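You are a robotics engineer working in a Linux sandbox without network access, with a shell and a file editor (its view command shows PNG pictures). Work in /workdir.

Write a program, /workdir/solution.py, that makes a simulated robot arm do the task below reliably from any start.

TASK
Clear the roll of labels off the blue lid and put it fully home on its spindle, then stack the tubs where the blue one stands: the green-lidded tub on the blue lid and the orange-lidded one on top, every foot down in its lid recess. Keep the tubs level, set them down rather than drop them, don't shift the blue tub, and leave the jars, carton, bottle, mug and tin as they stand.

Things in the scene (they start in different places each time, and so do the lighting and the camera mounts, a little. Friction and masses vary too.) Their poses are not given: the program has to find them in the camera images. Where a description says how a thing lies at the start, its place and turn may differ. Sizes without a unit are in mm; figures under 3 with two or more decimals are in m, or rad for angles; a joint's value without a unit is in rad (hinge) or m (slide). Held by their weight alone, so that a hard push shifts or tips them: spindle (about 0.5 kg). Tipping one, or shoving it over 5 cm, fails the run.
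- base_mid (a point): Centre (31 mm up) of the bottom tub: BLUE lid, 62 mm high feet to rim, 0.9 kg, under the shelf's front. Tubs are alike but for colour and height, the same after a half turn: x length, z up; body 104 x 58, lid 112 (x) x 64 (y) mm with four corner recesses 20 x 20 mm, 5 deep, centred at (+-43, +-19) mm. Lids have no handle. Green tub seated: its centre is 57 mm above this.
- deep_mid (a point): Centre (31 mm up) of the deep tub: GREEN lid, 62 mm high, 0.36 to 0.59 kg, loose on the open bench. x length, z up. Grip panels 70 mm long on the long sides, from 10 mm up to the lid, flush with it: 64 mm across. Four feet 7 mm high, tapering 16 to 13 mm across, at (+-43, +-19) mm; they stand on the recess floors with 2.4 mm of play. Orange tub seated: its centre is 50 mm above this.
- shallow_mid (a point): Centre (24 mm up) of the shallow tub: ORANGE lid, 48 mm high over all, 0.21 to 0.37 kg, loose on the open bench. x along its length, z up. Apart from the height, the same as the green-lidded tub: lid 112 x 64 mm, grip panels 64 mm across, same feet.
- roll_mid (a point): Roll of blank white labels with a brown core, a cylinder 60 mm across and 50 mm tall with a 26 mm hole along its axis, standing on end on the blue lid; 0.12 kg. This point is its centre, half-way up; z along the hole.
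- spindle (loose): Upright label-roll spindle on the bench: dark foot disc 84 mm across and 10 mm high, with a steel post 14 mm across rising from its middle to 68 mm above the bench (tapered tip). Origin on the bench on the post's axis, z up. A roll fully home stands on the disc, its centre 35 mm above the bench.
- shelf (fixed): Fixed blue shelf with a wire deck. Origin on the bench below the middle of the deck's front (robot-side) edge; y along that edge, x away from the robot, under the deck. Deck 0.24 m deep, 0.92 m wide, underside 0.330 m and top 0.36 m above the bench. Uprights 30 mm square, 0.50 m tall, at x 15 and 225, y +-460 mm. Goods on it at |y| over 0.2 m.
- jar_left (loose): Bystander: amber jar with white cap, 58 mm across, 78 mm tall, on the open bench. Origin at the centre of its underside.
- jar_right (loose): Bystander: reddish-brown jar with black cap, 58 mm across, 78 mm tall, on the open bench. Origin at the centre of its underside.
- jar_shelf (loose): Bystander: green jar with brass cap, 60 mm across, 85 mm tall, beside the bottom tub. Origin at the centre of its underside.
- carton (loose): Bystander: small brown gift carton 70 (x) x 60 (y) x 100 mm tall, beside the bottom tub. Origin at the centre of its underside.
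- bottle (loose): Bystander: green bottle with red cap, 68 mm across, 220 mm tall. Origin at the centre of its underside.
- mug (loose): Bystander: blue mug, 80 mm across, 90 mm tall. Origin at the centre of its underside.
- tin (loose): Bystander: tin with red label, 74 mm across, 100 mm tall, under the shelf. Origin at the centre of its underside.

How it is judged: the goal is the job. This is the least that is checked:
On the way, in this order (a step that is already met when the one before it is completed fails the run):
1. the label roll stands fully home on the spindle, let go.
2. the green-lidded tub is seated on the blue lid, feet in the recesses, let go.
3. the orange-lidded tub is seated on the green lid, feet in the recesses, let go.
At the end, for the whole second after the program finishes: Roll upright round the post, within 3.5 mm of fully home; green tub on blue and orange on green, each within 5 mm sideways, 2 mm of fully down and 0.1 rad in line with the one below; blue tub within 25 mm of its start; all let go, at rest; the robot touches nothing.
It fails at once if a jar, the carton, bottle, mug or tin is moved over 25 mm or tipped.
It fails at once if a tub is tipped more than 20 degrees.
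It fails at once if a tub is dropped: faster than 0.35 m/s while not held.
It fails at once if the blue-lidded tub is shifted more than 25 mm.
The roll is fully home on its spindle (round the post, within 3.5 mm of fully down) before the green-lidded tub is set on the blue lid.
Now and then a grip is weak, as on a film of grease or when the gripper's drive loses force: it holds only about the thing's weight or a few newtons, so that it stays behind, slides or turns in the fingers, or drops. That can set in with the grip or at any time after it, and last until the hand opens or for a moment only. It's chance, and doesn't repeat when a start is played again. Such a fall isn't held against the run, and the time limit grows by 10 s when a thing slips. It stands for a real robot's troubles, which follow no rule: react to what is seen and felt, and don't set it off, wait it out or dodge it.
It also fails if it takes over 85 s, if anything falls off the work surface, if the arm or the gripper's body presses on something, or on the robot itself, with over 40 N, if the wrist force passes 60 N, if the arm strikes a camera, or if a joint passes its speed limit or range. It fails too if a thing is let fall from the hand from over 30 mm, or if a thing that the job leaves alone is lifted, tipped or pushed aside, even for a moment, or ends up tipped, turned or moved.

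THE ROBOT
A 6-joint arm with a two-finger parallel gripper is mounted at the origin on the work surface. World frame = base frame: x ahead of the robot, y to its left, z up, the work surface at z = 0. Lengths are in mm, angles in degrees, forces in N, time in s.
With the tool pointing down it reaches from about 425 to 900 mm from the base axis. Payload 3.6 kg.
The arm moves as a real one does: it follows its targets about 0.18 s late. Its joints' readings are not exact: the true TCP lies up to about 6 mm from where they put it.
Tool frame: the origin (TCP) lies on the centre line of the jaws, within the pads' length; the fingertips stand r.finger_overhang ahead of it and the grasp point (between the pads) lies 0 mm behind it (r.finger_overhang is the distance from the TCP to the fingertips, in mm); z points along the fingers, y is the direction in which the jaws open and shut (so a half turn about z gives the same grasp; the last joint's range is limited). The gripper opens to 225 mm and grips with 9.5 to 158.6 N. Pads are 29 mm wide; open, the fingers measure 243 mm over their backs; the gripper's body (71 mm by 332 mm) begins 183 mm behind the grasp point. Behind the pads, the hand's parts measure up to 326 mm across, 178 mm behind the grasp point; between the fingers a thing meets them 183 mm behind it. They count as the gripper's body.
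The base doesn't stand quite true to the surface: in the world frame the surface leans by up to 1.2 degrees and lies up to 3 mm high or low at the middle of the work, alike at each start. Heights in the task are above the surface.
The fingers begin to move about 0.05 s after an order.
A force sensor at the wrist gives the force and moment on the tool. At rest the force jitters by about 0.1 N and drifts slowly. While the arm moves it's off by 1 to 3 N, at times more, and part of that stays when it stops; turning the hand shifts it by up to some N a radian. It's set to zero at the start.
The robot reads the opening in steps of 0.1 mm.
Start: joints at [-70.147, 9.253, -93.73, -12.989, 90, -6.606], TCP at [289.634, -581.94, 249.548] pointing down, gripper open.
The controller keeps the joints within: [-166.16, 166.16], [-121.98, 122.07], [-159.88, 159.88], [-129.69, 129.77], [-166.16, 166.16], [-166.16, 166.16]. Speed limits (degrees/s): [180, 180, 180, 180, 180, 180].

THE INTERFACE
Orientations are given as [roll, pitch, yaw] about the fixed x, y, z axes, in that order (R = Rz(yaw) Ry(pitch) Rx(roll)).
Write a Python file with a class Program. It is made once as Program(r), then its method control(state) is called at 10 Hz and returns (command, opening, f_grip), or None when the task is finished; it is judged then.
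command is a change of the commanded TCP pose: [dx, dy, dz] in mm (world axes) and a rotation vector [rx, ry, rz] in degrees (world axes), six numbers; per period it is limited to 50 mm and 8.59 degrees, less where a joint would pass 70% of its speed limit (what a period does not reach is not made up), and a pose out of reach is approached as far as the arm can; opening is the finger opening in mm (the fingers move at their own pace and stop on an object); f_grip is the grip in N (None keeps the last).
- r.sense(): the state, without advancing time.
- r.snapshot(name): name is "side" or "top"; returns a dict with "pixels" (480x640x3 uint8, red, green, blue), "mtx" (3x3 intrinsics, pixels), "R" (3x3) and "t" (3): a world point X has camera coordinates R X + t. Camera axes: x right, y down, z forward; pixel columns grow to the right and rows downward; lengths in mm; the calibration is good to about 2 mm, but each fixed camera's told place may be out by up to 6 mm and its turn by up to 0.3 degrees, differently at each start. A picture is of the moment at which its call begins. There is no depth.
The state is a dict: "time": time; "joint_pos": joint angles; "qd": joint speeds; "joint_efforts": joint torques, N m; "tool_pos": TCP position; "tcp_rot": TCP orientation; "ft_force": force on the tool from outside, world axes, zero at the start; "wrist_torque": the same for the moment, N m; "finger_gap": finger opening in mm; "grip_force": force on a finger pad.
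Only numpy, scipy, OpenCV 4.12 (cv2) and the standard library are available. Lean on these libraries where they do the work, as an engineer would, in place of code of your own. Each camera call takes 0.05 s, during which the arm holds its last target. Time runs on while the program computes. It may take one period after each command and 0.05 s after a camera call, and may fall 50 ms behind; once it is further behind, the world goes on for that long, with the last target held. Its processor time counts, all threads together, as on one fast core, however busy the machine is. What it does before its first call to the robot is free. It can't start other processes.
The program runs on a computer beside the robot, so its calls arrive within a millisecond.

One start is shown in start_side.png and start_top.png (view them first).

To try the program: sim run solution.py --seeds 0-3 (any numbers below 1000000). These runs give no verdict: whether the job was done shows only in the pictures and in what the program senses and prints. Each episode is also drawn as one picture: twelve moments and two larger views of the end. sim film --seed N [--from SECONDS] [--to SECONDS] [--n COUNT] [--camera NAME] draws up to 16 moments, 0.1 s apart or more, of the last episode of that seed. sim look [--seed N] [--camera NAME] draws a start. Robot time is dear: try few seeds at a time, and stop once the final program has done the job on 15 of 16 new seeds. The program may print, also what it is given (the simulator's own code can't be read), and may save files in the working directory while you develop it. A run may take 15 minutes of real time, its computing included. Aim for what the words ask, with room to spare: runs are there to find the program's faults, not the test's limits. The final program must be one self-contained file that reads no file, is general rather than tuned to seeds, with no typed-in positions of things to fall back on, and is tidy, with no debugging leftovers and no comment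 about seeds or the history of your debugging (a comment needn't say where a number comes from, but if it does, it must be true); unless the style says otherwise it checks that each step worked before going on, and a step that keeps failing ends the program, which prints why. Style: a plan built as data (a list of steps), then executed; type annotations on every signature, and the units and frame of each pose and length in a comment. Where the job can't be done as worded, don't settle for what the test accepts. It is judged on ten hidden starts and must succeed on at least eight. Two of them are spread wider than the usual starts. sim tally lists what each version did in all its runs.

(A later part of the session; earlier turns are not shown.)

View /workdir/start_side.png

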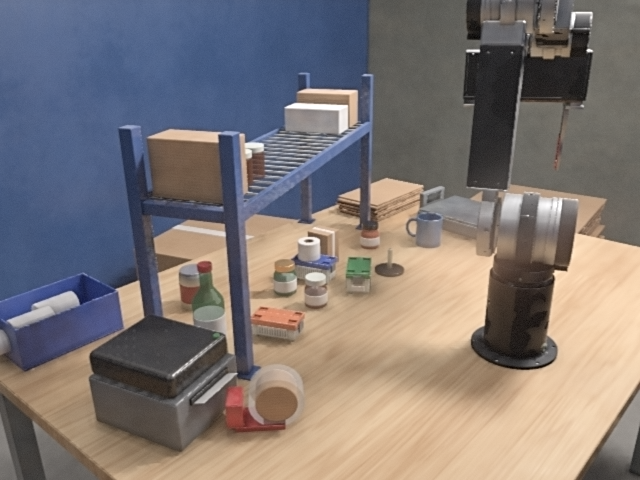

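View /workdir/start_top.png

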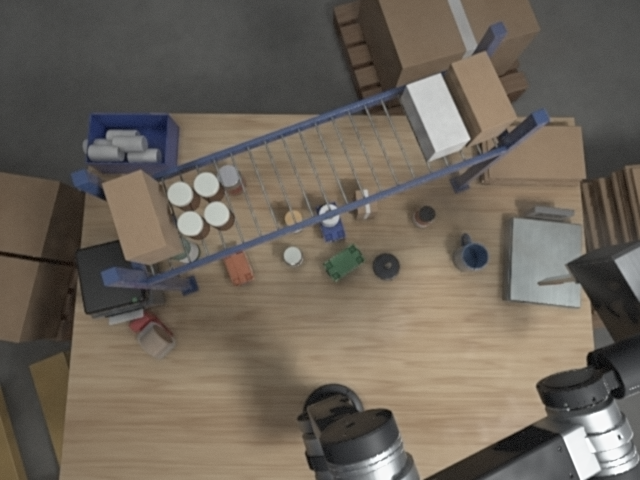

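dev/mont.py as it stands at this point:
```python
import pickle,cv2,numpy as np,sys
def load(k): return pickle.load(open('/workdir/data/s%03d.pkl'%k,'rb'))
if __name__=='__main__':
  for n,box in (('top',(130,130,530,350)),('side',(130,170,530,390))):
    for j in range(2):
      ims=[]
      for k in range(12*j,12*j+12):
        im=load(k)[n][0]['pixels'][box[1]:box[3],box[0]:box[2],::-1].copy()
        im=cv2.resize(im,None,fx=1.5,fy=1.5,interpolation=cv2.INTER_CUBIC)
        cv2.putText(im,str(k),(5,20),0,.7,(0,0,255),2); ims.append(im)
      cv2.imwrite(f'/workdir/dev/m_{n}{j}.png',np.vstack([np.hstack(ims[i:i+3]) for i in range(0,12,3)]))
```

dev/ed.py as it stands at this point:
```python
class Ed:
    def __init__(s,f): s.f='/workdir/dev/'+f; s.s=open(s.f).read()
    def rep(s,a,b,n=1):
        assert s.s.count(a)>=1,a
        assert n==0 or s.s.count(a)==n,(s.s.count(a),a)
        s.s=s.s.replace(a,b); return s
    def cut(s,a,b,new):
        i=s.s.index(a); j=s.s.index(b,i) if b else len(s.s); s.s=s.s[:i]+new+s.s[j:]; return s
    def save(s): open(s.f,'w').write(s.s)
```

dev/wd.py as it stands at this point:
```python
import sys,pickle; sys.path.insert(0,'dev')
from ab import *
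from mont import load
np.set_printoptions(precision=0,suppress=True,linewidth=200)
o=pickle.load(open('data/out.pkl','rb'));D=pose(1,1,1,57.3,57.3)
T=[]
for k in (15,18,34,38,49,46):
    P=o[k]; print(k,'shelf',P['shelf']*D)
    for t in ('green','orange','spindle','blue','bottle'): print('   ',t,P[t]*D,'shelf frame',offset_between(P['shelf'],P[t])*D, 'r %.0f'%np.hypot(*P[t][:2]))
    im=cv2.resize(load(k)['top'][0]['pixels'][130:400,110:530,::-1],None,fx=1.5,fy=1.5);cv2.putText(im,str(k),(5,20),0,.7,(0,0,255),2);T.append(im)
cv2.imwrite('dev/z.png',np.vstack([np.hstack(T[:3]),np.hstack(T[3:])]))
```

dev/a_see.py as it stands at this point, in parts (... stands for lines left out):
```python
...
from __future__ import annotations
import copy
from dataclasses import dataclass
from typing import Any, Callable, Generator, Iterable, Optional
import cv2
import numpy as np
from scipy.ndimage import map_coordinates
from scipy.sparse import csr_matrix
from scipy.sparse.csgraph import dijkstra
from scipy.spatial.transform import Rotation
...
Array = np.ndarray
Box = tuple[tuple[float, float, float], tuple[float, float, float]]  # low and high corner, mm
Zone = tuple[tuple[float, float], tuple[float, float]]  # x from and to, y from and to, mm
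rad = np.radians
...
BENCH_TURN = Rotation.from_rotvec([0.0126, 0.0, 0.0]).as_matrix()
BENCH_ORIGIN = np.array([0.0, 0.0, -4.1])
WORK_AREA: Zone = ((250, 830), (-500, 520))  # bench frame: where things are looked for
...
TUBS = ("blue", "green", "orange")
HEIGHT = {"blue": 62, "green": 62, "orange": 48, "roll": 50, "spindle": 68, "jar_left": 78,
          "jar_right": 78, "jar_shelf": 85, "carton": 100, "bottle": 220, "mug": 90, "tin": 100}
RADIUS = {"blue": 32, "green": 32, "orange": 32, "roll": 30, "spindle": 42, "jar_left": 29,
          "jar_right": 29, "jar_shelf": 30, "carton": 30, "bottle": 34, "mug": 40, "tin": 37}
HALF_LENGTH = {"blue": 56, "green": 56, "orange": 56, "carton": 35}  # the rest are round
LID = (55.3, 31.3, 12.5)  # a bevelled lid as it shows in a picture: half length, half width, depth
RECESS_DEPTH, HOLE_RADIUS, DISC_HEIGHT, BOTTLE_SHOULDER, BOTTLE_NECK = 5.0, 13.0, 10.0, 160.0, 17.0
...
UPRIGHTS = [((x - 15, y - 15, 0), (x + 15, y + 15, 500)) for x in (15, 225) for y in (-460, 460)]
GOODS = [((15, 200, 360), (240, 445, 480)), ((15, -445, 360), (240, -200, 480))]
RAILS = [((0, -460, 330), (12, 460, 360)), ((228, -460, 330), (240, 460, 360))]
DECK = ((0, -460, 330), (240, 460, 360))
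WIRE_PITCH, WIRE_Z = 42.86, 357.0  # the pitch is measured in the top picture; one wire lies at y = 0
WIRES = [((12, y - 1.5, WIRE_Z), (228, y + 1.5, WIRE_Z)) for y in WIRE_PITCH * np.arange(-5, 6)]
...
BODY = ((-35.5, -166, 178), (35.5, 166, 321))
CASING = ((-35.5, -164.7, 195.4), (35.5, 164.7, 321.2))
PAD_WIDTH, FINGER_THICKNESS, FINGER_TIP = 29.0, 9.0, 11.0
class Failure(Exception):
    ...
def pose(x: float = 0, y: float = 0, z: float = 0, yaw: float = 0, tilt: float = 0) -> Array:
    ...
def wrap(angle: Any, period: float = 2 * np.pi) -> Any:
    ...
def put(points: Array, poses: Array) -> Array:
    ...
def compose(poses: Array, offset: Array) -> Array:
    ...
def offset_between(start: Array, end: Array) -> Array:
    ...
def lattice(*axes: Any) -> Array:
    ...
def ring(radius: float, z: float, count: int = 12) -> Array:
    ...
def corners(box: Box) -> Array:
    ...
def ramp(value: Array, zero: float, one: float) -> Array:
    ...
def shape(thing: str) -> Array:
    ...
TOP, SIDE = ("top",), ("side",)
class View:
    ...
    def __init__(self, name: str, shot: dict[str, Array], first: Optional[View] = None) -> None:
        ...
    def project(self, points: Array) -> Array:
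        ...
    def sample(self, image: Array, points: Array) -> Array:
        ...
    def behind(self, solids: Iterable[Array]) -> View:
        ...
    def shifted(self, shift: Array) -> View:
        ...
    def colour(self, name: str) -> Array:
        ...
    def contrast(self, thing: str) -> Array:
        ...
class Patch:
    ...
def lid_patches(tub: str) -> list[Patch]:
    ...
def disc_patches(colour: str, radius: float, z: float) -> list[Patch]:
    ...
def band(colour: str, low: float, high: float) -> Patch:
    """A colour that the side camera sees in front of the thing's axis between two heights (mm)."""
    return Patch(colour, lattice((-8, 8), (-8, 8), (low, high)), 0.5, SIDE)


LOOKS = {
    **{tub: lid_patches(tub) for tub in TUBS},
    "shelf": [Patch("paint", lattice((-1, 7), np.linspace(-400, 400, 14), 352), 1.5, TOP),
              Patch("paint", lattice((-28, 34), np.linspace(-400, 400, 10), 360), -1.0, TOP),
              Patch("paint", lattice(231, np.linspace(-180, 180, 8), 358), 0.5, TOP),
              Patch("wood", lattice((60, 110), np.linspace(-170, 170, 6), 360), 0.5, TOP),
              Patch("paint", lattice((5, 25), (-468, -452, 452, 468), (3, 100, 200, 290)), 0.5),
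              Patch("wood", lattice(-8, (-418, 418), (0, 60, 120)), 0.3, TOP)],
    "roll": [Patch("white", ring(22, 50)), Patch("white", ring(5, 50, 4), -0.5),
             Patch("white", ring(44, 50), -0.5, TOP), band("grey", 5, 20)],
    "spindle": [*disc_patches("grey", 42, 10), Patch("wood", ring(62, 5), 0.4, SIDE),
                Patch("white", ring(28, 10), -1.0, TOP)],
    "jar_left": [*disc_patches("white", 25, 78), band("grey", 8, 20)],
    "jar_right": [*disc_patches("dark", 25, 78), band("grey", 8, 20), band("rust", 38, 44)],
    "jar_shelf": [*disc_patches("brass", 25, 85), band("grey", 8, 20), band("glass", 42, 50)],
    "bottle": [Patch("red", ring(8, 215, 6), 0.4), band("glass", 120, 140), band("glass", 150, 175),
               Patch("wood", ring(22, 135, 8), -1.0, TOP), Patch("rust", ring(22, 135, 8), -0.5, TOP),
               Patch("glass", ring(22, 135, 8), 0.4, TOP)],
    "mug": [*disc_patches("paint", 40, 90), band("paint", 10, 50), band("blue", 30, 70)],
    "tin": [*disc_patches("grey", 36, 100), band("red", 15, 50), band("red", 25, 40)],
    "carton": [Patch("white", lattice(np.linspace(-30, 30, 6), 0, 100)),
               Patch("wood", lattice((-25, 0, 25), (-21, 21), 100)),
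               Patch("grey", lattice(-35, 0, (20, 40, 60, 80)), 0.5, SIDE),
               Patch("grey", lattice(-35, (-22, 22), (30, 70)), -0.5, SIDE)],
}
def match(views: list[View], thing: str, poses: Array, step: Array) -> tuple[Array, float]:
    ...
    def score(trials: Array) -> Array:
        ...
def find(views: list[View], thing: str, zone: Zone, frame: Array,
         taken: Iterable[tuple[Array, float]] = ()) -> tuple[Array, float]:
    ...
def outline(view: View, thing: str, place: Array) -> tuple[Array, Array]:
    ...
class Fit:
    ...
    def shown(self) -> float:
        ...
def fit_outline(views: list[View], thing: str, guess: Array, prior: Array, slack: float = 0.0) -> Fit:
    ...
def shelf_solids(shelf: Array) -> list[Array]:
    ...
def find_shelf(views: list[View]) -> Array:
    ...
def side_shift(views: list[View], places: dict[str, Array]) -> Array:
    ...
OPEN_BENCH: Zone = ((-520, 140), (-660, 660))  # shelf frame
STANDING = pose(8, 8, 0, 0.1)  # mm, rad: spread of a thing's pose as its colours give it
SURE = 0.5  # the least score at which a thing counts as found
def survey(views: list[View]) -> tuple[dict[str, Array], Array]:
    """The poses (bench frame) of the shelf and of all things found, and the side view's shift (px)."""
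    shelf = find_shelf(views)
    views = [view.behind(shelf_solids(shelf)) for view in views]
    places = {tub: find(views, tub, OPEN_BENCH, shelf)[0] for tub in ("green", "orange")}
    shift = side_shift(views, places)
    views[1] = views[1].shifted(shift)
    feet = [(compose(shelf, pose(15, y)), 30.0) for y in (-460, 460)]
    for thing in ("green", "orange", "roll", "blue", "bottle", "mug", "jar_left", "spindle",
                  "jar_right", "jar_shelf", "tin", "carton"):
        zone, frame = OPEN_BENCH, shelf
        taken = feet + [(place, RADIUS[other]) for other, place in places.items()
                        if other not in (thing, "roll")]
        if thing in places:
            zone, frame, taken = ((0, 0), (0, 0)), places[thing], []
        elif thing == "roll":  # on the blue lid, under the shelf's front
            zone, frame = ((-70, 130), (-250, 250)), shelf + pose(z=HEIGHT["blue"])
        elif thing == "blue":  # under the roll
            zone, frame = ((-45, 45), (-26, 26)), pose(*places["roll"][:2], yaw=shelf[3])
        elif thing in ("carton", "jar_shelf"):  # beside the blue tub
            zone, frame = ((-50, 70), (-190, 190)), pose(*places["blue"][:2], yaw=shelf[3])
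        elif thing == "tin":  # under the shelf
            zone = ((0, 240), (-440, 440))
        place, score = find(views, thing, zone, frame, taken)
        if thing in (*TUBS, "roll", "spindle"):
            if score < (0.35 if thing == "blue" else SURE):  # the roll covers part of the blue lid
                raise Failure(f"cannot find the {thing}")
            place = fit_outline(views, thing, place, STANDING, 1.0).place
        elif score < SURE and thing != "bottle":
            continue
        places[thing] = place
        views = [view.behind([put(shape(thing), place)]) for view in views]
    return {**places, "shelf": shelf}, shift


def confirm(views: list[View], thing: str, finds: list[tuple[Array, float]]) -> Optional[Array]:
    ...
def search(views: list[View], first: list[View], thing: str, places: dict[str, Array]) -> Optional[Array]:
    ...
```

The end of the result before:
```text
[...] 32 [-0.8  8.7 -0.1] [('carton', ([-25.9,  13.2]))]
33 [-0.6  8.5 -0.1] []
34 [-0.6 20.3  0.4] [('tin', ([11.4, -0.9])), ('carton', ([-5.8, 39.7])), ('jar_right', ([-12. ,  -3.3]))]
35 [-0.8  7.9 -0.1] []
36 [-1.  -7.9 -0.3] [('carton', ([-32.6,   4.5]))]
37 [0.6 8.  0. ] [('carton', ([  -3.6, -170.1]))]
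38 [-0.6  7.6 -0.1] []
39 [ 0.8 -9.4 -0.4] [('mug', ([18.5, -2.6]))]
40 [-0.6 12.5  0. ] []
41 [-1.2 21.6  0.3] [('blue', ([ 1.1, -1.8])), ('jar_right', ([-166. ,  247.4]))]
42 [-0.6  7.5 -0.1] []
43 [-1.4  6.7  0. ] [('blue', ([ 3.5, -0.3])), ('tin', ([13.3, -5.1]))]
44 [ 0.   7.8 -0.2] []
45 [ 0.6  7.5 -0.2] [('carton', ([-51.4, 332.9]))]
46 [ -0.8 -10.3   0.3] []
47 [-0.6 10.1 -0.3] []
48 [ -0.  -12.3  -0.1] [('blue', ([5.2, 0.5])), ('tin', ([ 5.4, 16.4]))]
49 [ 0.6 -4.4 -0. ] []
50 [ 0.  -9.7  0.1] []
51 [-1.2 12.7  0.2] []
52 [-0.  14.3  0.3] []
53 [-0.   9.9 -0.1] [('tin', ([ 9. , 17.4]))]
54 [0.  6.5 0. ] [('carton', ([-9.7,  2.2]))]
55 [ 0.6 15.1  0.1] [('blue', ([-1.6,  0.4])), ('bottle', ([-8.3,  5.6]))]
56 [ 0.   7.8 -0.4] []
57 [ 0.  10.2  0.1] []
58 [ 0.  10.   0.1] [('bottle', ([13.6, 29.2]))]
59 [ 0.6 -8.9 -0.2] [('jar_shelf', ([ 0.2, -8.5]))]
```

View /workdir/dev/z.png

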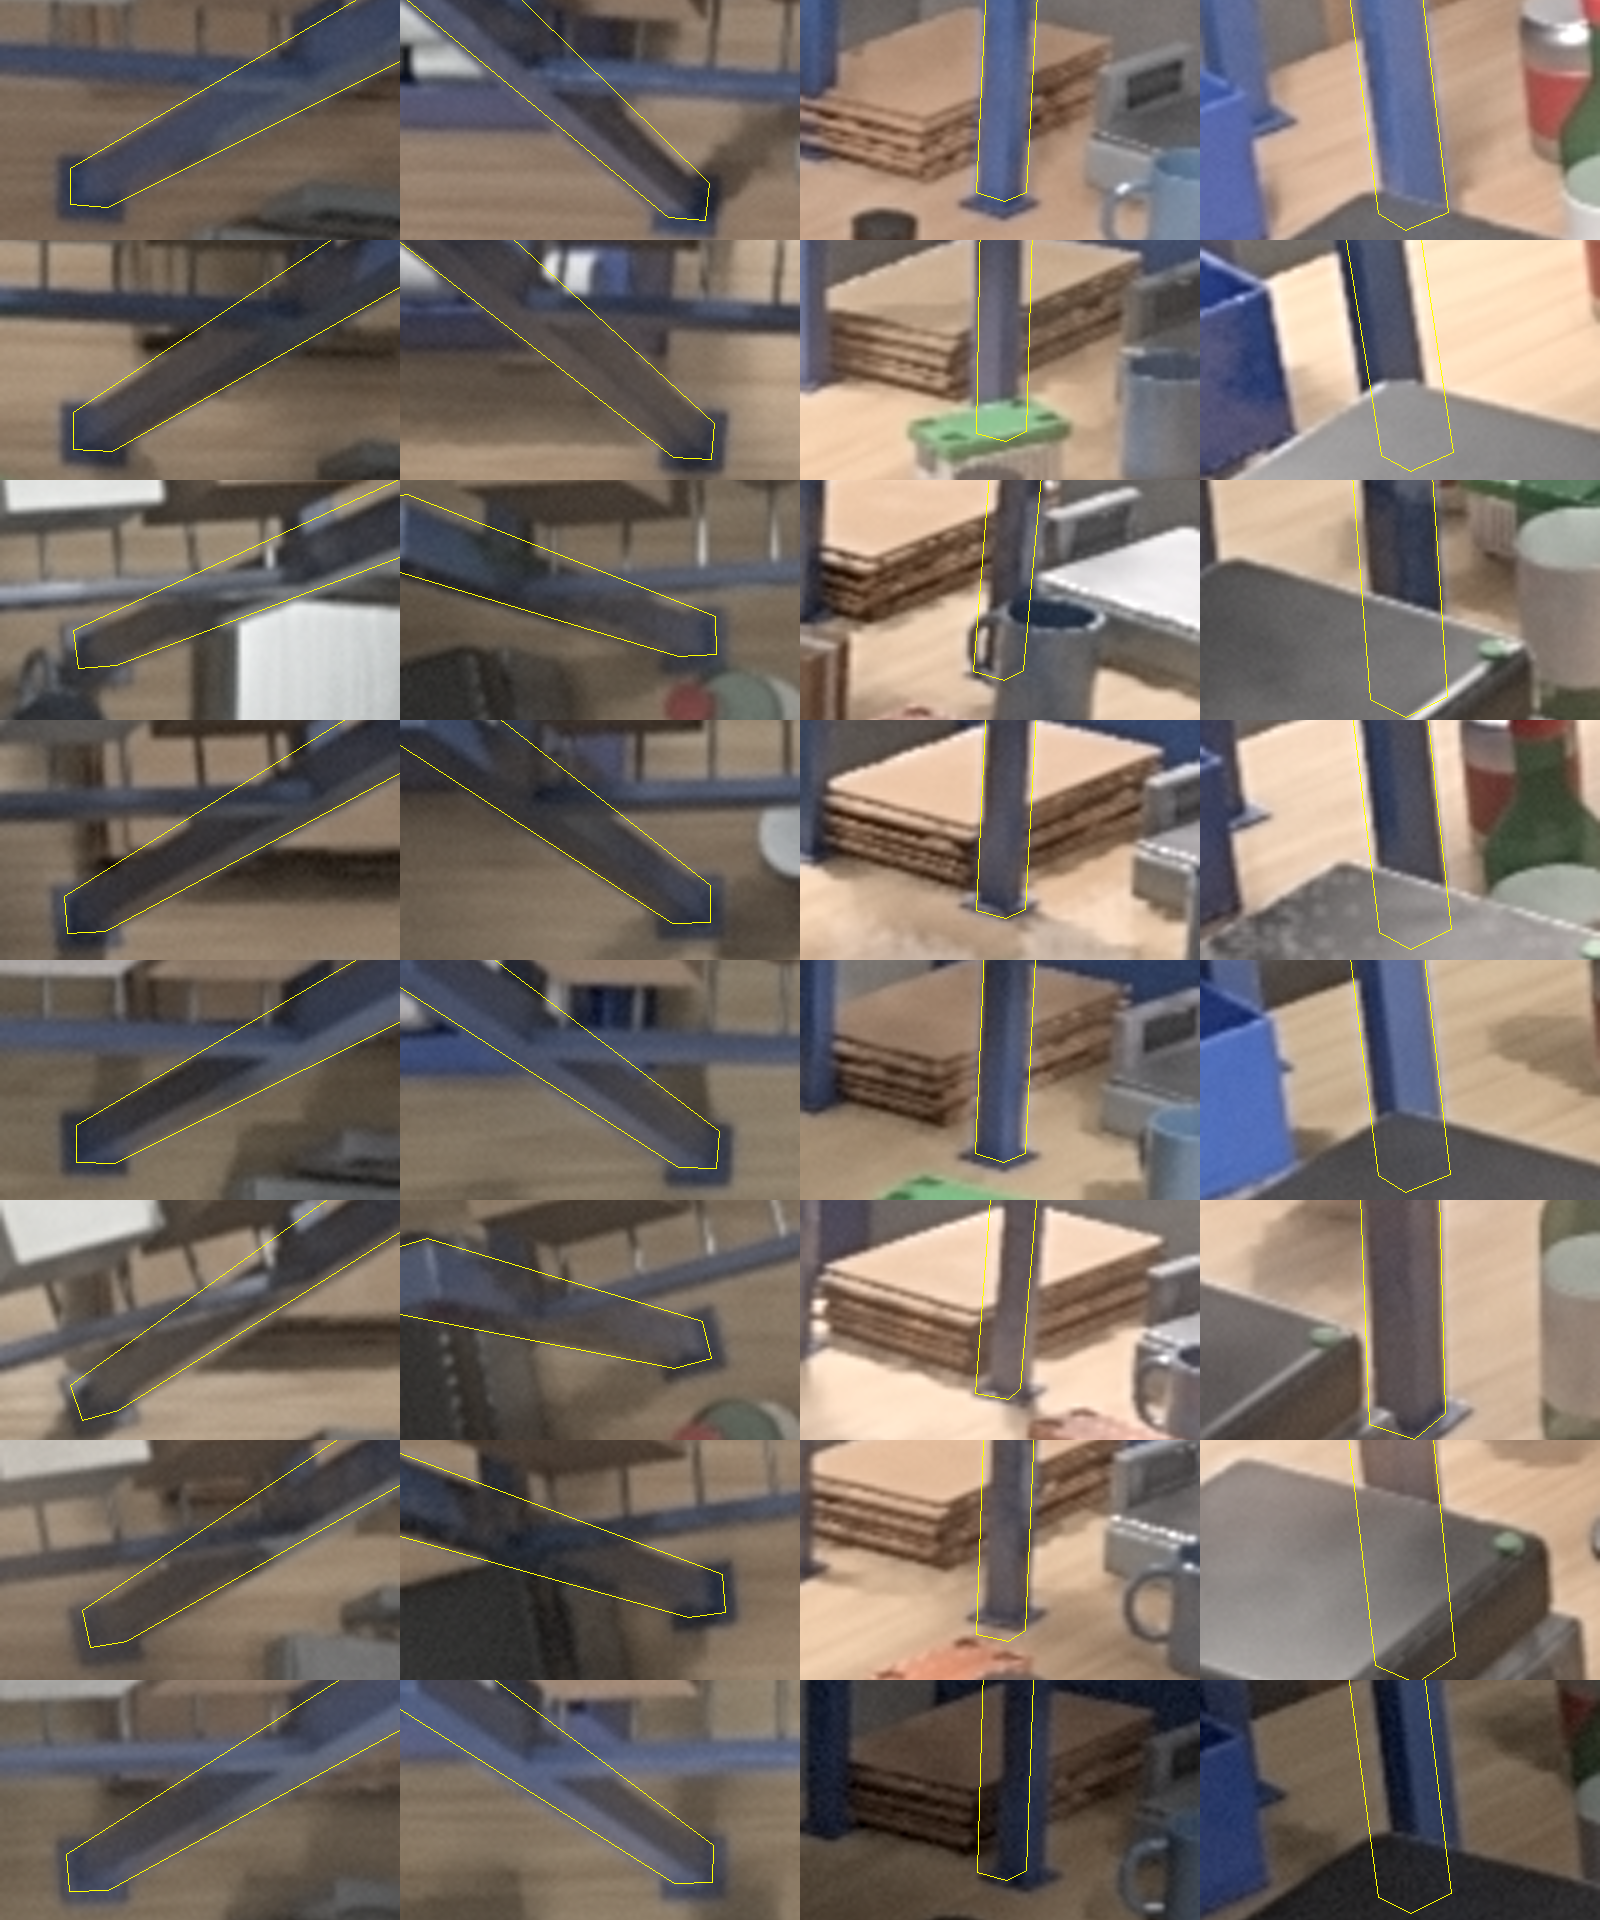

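```bash
cd /workdir && export OMP_NUM_THREADS=1 OPENBLAS_NUM_THREADS=1; cat > dev/wk.py <<'E'
import sys,pickle; sys.path.insert(0,'dev')
from a_see import *
from mont import load
O=pickle.load(open('data/out.pkl','rb'));T=[]
for k in map(int,sys.argv[1:]):
    d=load(k);P=O[k]
    for cam,h in(('top',75),('side',75)):
        v=View(cam,d[cam][0]); c=v.project(P['blue'][:3]+(-30,0,50)).astype(int)-(100,h)
        im=cv2.resize(d[cam][0]['pixels'][c[1]:c[1]+2*h,c[0]:c[0]+200,::-1],None,fx=2.4,fy=2.4,interpolation=cv2.INTER_CUBIC)
        im=cv2.convertScaleAbs(im,alpha=120/im.mean())
        for th,p in P.items():
            if th in('shelf','blue','roll','green','orange'):continue
            uv=(v.project(put(shape(th),p))-c+.5)*2.4-.5
            cv2.polylines(im,[cv2.convexHull(uv.round().astype(np.int32))],True,(0,255,255));cv2.putText(im,th[-4:],tuple(uv.mean(0).astype(int)),0,.4,(0,0,255))
        cv2.putText(im,str(k),(5,20),0,.7,(0,0,255),2);T.append(im)
cv2.imwrite('dev/z.png',np.vstack([np.hstack(T[i:i+4]) for i in range(0,len(T),4)]))
E
python3 dev/wk.py 8 15 16 37 45 47 41 34 58 32;python3 - <<'E'
import pickle,sys; sys.path.insert(0,'dev')
from a_see import *
np.set_printoptions(precision=0,suppress=True,linewidth=200)
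B=pickle.load(open(f'data/out.pkl','rb'))
for k,P in B.items():
    f=pose(*P['blue'][:2],yaw=P['shelf'][3])
    print(k,*[offset_between(f,P[t])[[0,1,3]]*(1,1,57.3) if t in P else None for t in('blue','carton','jar_shelf','tin')])
E
```

View /workdir/dev/z.png

```text
0 [0. 0. 8.] [  56. -108.   -1.] [ 46. 106.   0.] [  3. 241.   0.]
1 [ 0.  0. -1.] [   3. -117.   -8.] [ 20. 117.   0.] [ 52. -48.   0.]
2 [  0.   0. -13.] [  29. -121.  -22.] [ 52. 106.   0.] [ 45. 267.   0.]
3 [  0.   0. -13.] [  -5. -116.  -26.] [ 50. 105.   0.] [121. 259.   0.]
4 [ 0.  0. -9.] [  -5. -119.  -15.] [48. 99.  0.] [ 49. 331.   0.]
5 [ 0.  0. -9.] [  30. -113.  -18.] [ 44. 107.   0.] [ 43. 328.   0.]
6 [ 0.  0. -6.] [  -2. -120.   -6.] [ 15. 122.   0.] [ 62. 260.   0.]
7 [ 0.  0. -4.] [   4. -112.   -6.] [ 11. 105.   0.] [ 84. 239.   0.]
8 [0. 0. 7.] [ 47.  76. -90.] [ -6. 110.   0.] [ 32. 179.   0.]
9 [ 0.  0. 12.] [  43. -108.   12.] [-20. 116.   0.] [  3. 202.   0.]
10 [  0.   0. -10.] [  14. -120.  -17.] None [ 57. 207.   0.]
11 [  0.   0. -13.] [  77. -192.    8.] [ 39. 102.   0.] [ 21. -98.   0.]
12 [ 0.  0. 11.] [  26. -110.   12.] [ 18. 118.   0.] [ 38. 389.   0.]
13 [  0.   0. -11.] [  -8. -126.  -19.] [ 31. 107.   0.] [102. 189.   0.]
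14 [0. 0. 8.] [  67. -154.  -91.] [ 15. 124.   0.] [ 18. 343.   0.]
15 [ 0.  0. -5.] [ 30. 178. -36.] [ 57. 113.   0.] [174. 339.   0.]
16 [ 0.  0. 10.] [  73. -196.  -86.] [-10. 118.   0.] [  67. -119.    0.]
17 [0. 0. 5.] [  34. -110.  -10.] [  2. 119.   0.] [ 26. 302.   0.]
18 [ 0.  0. -1.] [  27. -115.    8.] [ 11. 119.   0.] [ 86. 210.   0.]
19 [0. 0. 5.] [  57. -113.    5.] [ 60. 113.   0.] [ -9. 265.   0.]
20 [ 0.  0. 15.] [ 15. -90. -48.] [ -3. 102.   0.] [ 101. -129.    0.]
21 [  0.   0. -12.] [  -8. -124.  -14.] [61. 94.  0.] [ 42. 241.   0.]
22 [0. 0. 9.] [  46. -118.   14.] [  7. 110.   0.] [103.  23.   0.]
23 [ 0.  0. -9.] [  12. -117.    1.] [ 10. 112.   0.] [ 50. 225.   0.]
24 [  0.   0. -10.] [ -19. -119.  -17.] [78. 86.  0.] [  6. 251.   0.]
25 [ 0.  0. 14.] [  79. -107.  -14.] [  3. 127.   0.] [ 17. 346.   0.]
26 [ 0.  0. -8.] [  25. -127.  -12.] [ 62. 114.   0.] [ 36. 279.   0.]
27 [  0.   0. -10.] [  13. -111.   -3.] [74. 97.  0.] [ 30. 328.   0.]
28 [ 0.  0. -5.] [  38. -123.   -1.] [ 70. 118.   0.] [ 104. -106.    0.]
29 [ 0.  0. -7.] [   0. -123.   -8.] [68. 97.  0.] [ 68. 418.   0.]
30 [ 0.  0. 14.] [  14. -115.    9.] [ 18. 114.   0.] [ 44. 305.   0.]
31 [  0.   0. -12.] [  14. -116.   -1.] [76. 98.  0.] [ 55. 252.   0.]
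32 [0. 0. 1.] [   5. -110.  -44.] [  6. 106.   0.] [ 102. -124.    0.]
33 [0. 0. 6.] [  27. -122.  -10.] [ 26. 122.   0.] [ 42. 212.   0.]
34 [ 0.  0. 13.] [  87. -107.   27.] None [184. 204.   0.]
35 [ 0.  0. 14.] [  29. -113.   -1.] [ 38. 118.   0.] [ 71. 394.   0.]
36 [ 0.  0. 11.] [  38. -110.   22.] [  7. 121.   0.] [ 18. 259.   0.]
37 [ 0.  0. -2.] [ 64.  11. -90.] None [ 57. 400.   0.]
38 [  0.   0. -13.] [ -21. -108.  -21.] [41. 93.  0.] [ 36. 305.   0.]
39 [  0.   0. -10.] [  24. -111.  -19.] [ 20. 106.   0.] [  8. 207.   0.]
40 [ 0.  0. -3.] [  -0. -110.  -14.] [47. 91.  0.] [  2. 177.   0.]
41 [0. 0. 2.] [  68. -122.  -10.] [  9. 115.   0.] [125. 245.   0.]
42 [ 0.  0. 10.] [  55. -122.  -10.] [ 20. 126.   0.] [ 58. 194.   0.]
43 [ 0.  0. -6.] [   4. -110.   -8.] [ 33. 102.   0.] [ 44. 355.   0.]
44 [ 0.  0. -6.] [  35. -111.  -18.] [ 70. 115.   0.] [137.  42.   0.]
45 [0. 0. 9.] [ -12.  130. -102.] [ 38. 106.   0.] [ 13. 366.   0.]
46 [0. 0. 4.] [  55. -110.   -7.] [ 56. 113.   0.] [150. 219.   0.]
47 [ 0.  0. 12.] [  42. -111.   -0.] [ 10. 118.   0.] [ -4. 249.   0.]
48 [0. 0. 0.] [  43. -111.   -3.] [ 32. 111.   0.] [190. 164.   0.]
49 [0. 0. 2.] [  37. -109.    2.] [78. 55.  0.] [ 29. 292.   0.]
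50 [ 0.  0. 14.] [  35. -121.    9.] [ -9. 116.   0.] [ 88. 364.   0.]
51 [0. 0. 7.] [  27. -118.    1.] [  0. 114.   0.] [ -9. 332.   0.]
52 [  0.   0. -14.] [   1. -123.  -23.] [16. 98.  0.] [  1. 243.   0.]
53 [0. 0. 5.] [  64. -106.   17.] [ 18. 124.   0.] [188. 201.   0.]
54 [0. 0. 7.] [  31. -124.    7.] [ 22. 116.   0.] [102. 312.   0.]
55 [  0.   0. -11.] [  30. -116.  -14.] [ 37. 101.   0.] [ 35. 282.   0.]
56 [0. 0. 7.] [   7. -118.  -10.] [ 38. 127.   0.] [  6. 383.   0.]
57 [ 0.  0. -4.] [   2. -122.   -7.] [60. 94.  0.] [ 17. 327.   0.]
58 [ 0.  0. 15.] [  48. -120.    2.] [-18. 106.   0.] [237. 274.   0.]
59 [  0.   0. -11.] [  40. -118.  -17.] [82. 96.  0.] [ 82. 260.   0.]
```

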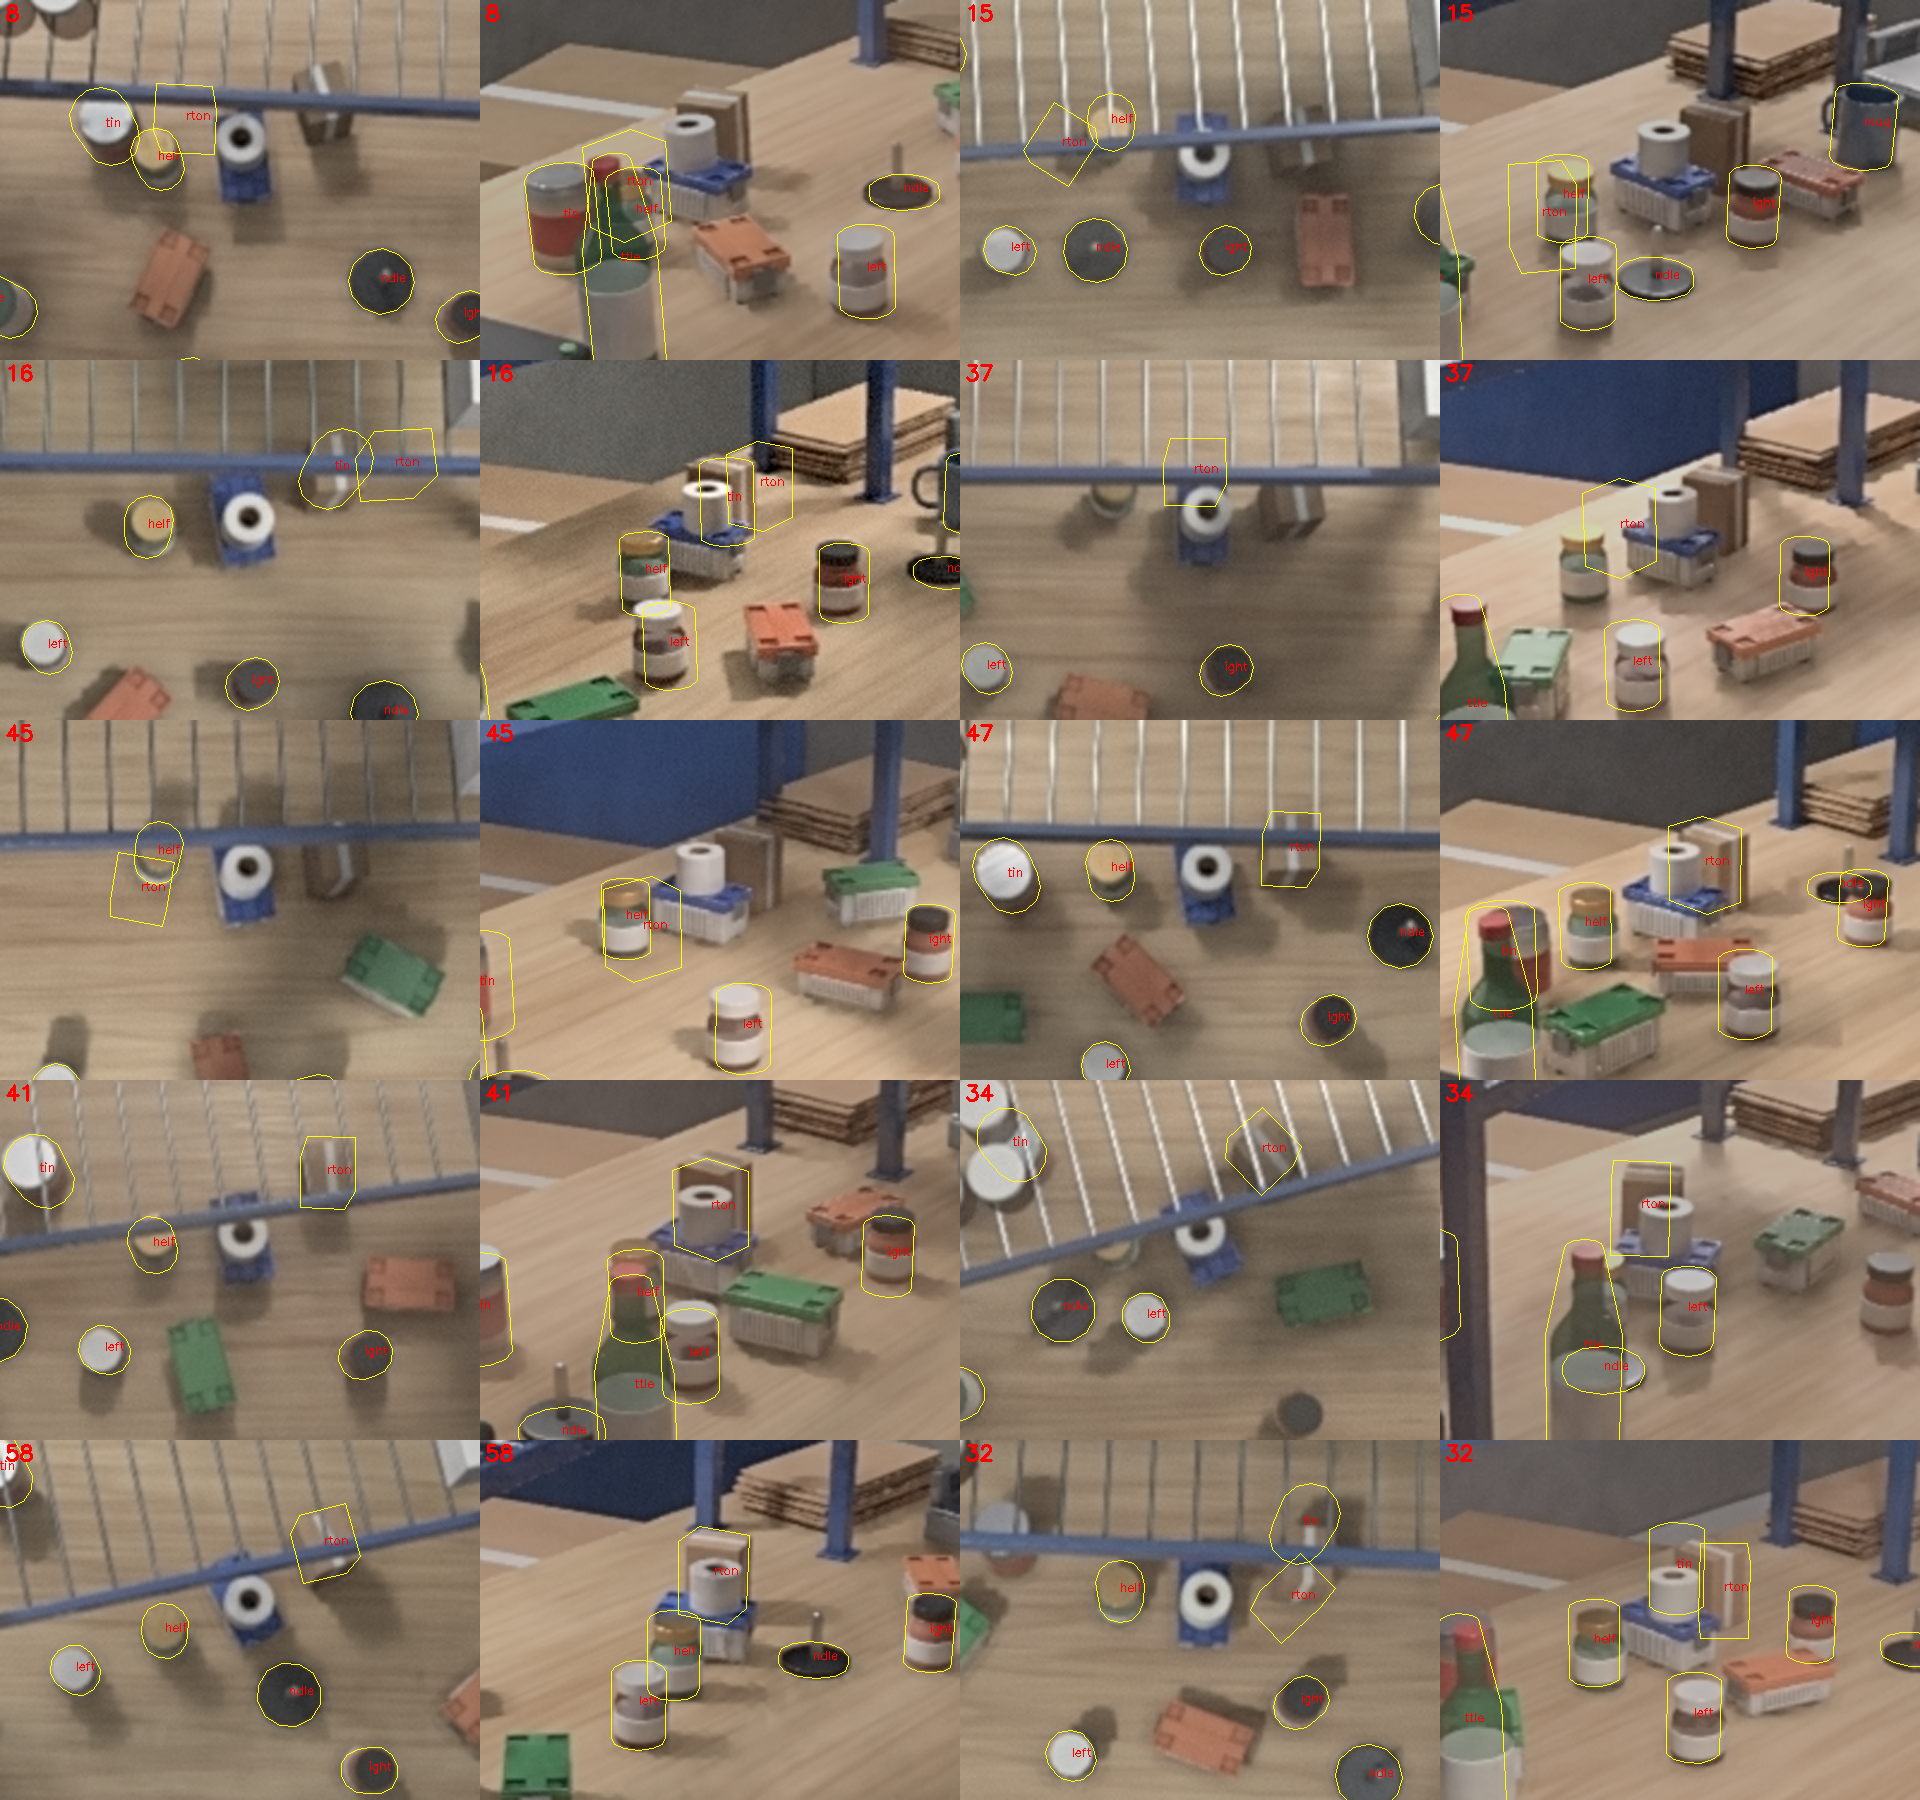

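```bash
cd /workdir && export OMP_NUM_THREADS=1 OPENBLAS_NUM_THREADS=1; python3 - <<'E'
import sys; sys.path.insert(0,'dev')
from ed import Ed
e=Ed('a_see.py')
e.rep('''Patch("white", lattice(np.linspace(-30, 30, 6), 0, 100))''','''Patch("grey", lattice(np.linspace(-30, 30, 6), 0, 100))''')
e.rep('''"jar_shelf", "tin", "carton"):''','''"jar_shelf", "carton", "tin"):''')
e.rep('''            zone, frame = ((-50, 70), (-190, 190)), pose(*places["blue"][:2], yaw=shelf[3])
''','''            zone, frame = ((-40, 60), (-150, 150)), pose(*places["blue"][:2], yaw=places["blue"][3])
            taken += [(compose(frame, pose(x)), 68.0) for x in (-40, 0, 40, 80)]
''')
e.rep('''            zone, frame = ((-40, 60), (-150, 150)), pose(*places["blue"][:2], yaw=places["blue"][3])
''','''            heading = shelf[3] + wrap(places["blue"][3] - shelf[3], np.pi)
            zone, frame = ((-40, 70), (-150, 150)), pose(*places["blue"][:2], yaw=heading)
''')
e.save()
E
python3 dev/tv.py | grep -v '^[0-9]* [0-9]' ;cat > dev/wl.py <<'E'
import pickle,sys; sys.path.insert(0,'dev')
from a_see import *
np.set_printoptions(precision=0,suppress=True,linewidth=200)
B=pickle.load(open(f'data/out.pkl','rb'))
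for k,P in B.items():
    f=pose(*P['blue'][:2],yaw=wrap(P['blue'][3],np.pi))
    print(k,*[offset_between(f,P[t])[[0,1,3]]*(1,1,57.3) if t in P else None for t in('carton','jar_shelf','tin')],[t for t in HEIGHT if t not in P])
E
python3 dev/wl.py
```

```text
0 [  41. -114.  -12.] [56. 99. -0.] [ 37. 238.  -8.] []
1 [   5. -118.   -8.] [ 18. 118.  -0.] [  57. -224.    1.] []
2 [  53. -114.  -15.] [ 24. 114.   0.] [-17. 270.  13.] []
3 [  21. -115.  -12.] [ 24. 113.   0.] [ 58. 280.  13.] []
4 [  15. -118.   -4.] [ 31. 106.  -0.] [ -1. 334.   9.] []
5 [  35. -107.  -23.] [ 25. 116.   0.] [-10. 331.   9.] []
6 [  10. -122.   -5.] [  3. 122.   0.] [ 36. 265.   6.] []
7 [  12. -111.   -3.] [  2. 106.   0.] [ 66. 245.   4.] []
8 [  65. -108.   13.] [  7. 117.   0.] [ 55. 174.  -7.] []
9 [  19. -116.   -5.] [  2. 117.   0.] [ 44. 197. -12.] []
10 [  34. -115.   -6.] None [ 20. 213.  10.] ['jar_shelf']
11 [  21. -105.  -21.] [ 15. 113.   0.] [166. 313.  13.] []
12 [   3. -113.   -4.] [ 40. 110.   0.] [113. 374. -11.] []
13 [  17. -126.  -10.] [  4. 113.   0.] [ 62. 206.  11.] []
14 [  49. -136.  -96.] [ 30. 122.   0.] [ 63. 337.  -8.] []
15 [  51. -142.  -90.] [ 44. 116.   0.] [140. 354.   5.] []
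16 [  39. -119.  -12.] [ 13. 115.   0.] [115. 368. -10.] []
17 [  12. -110.  -30.] [ 10. 118.  -0.] [ 53. 299.  -5.] []
18 [  27. -115.    6.] [ 10. 119.   0.] [ 83. 211.   1.] []
19 [  79. -126.  -44.] [ 68. 106.   0.] [ 13. 264.  -5.] []
20 [  52. -132.    2.] [ 28. 105.  -0.] [ 47. -62. -15.] []
21 [  18. -123.   -1.] [ 46. 110.   0.] [-11. 244.  12.] []
22 [  28. -124.    8.] [ 23. 106.   0.] [ 104. -277.   -9.] []
23 [  32. -113.   -9.] [-10. 114.   0.] [ 14. 230.   9.] []
24 [   2. -121.   -6.] [ 56. 101.   0.] [-38. 248.  10.] []
25 [  51. -124.  -27.] [ 34. 124.   0.] [102. 331. -14.] []
26 [  42. -122.   -6.] [ 46. 130.   0.] [ -3. 282.   8.] []
27 [  29. -109.    4.] [ 54. 112.  -0.] [-29. 328.  10.] []
28 [  68. -120.  -14.] [ 61. 116.   0.] [ 18. 425.   5.] []
29 [  12. -120.   -2.] [60. 96. -0.] [ 20. 423.   7.] []
30 [  55. -136. -106.] [ 48. 106.   0.] [119. 284. -14.] []
31 [  38. -113.    8.] [ 50. 106.  -0.] [  2. 258.  12.] []
32 [  48. -128.   -4.] [  7. 107.   0.] [ 69. 248.  -1.] []
33 [  14. -122.  -16.] [ 27. 124.   0.] [ 64. 207.  -6.] []
34 [  60. -124.   14.] None [226. 156. -13.] ['jar_shelf']
35 [  -6. -119.  -30.] [ 60. 106.   0.] [162. 366. -14.] []
36 [  17. -113.   10.] [ 29. 120.  -0.] [ 66. 251. -11.] []
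37 [ 65. 102. -93.] None [ 44. 402.   2.] ['jar_shelf']
38 [  18. -113.  -10.] [21. 96.  0.] [-33. 305.  13.] []
39 [  41. -106.   -6.] [  4. 107.   0.] [-26. 205.  10.] []
40 [   7. -111.  -10.] [42. 92. -0.] [ -9. 177.   3.] []
41 [  60. -123.  -15.] [ 13. 113.   0.] [135. 240.  -2.] []
42 [  64. -134.   77.] [ 42. 121.   0.] [ 91. 180. -10.] []
43 [  16. -109.   -1.] [ 20. 106.  -0.] [  6. 357.   6.] []
44 [  44. -106.  -10.] [ 60. 123.  -0.] [ 166. -205.    6.] []
45 [  -8. -123.  -18.] [ 56. 103.  -0.] [ 69. 360.  -9.] []
46 [  47. -113.  -12.] [ 58. 106.  -0.] [165. 208.  -4.] []
47 [  20. -119.  -10.] [ 28. 112.   0.] [ 48. 244. -12.] []
48 [  42. -112.   -3.] [ 33. 110.   0.] [191. 162.  -0.] []
49 [  31. -110.   -1.] [15. 97.  0.] [ 40. 291.  -2.] []
50 [   4. -125.   -6.] [ 21. 113.   0.] [175. 332. -14.] []
51 [  14. -123.   -5.] [ 13. 114.   0.] [ 32. 330.  -7.] []
52 [  31. -119.  -10.] [-11. 100.   0.] [-60. 236.  14.] []
53 [  54. -111.   19.] [ 32. 123.   0.] [206. 183.  -5.] []
54 [  16. -127.    1.] [ 40. 118.  -0.] [142. 296.  -7.] []
55 [  52. -108.   -4.] [ 16. 105.   0.] [-19. 284.  11.] []
56 [  -6. -117.  -14.] [ 52. 119.   0.] [ 50. 380.  -7.] []
57 [   3. -118.   -5.] [54. 98.  0.] [ -5. 327.   4.] []
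58 [  17. -126.  -17.] [ 10. 106.  -0.] [300. 202. -15.] []
59 [  68. -111.   -5.] [ 63. 114.   0.] [ 32. 271.  11.] []
```

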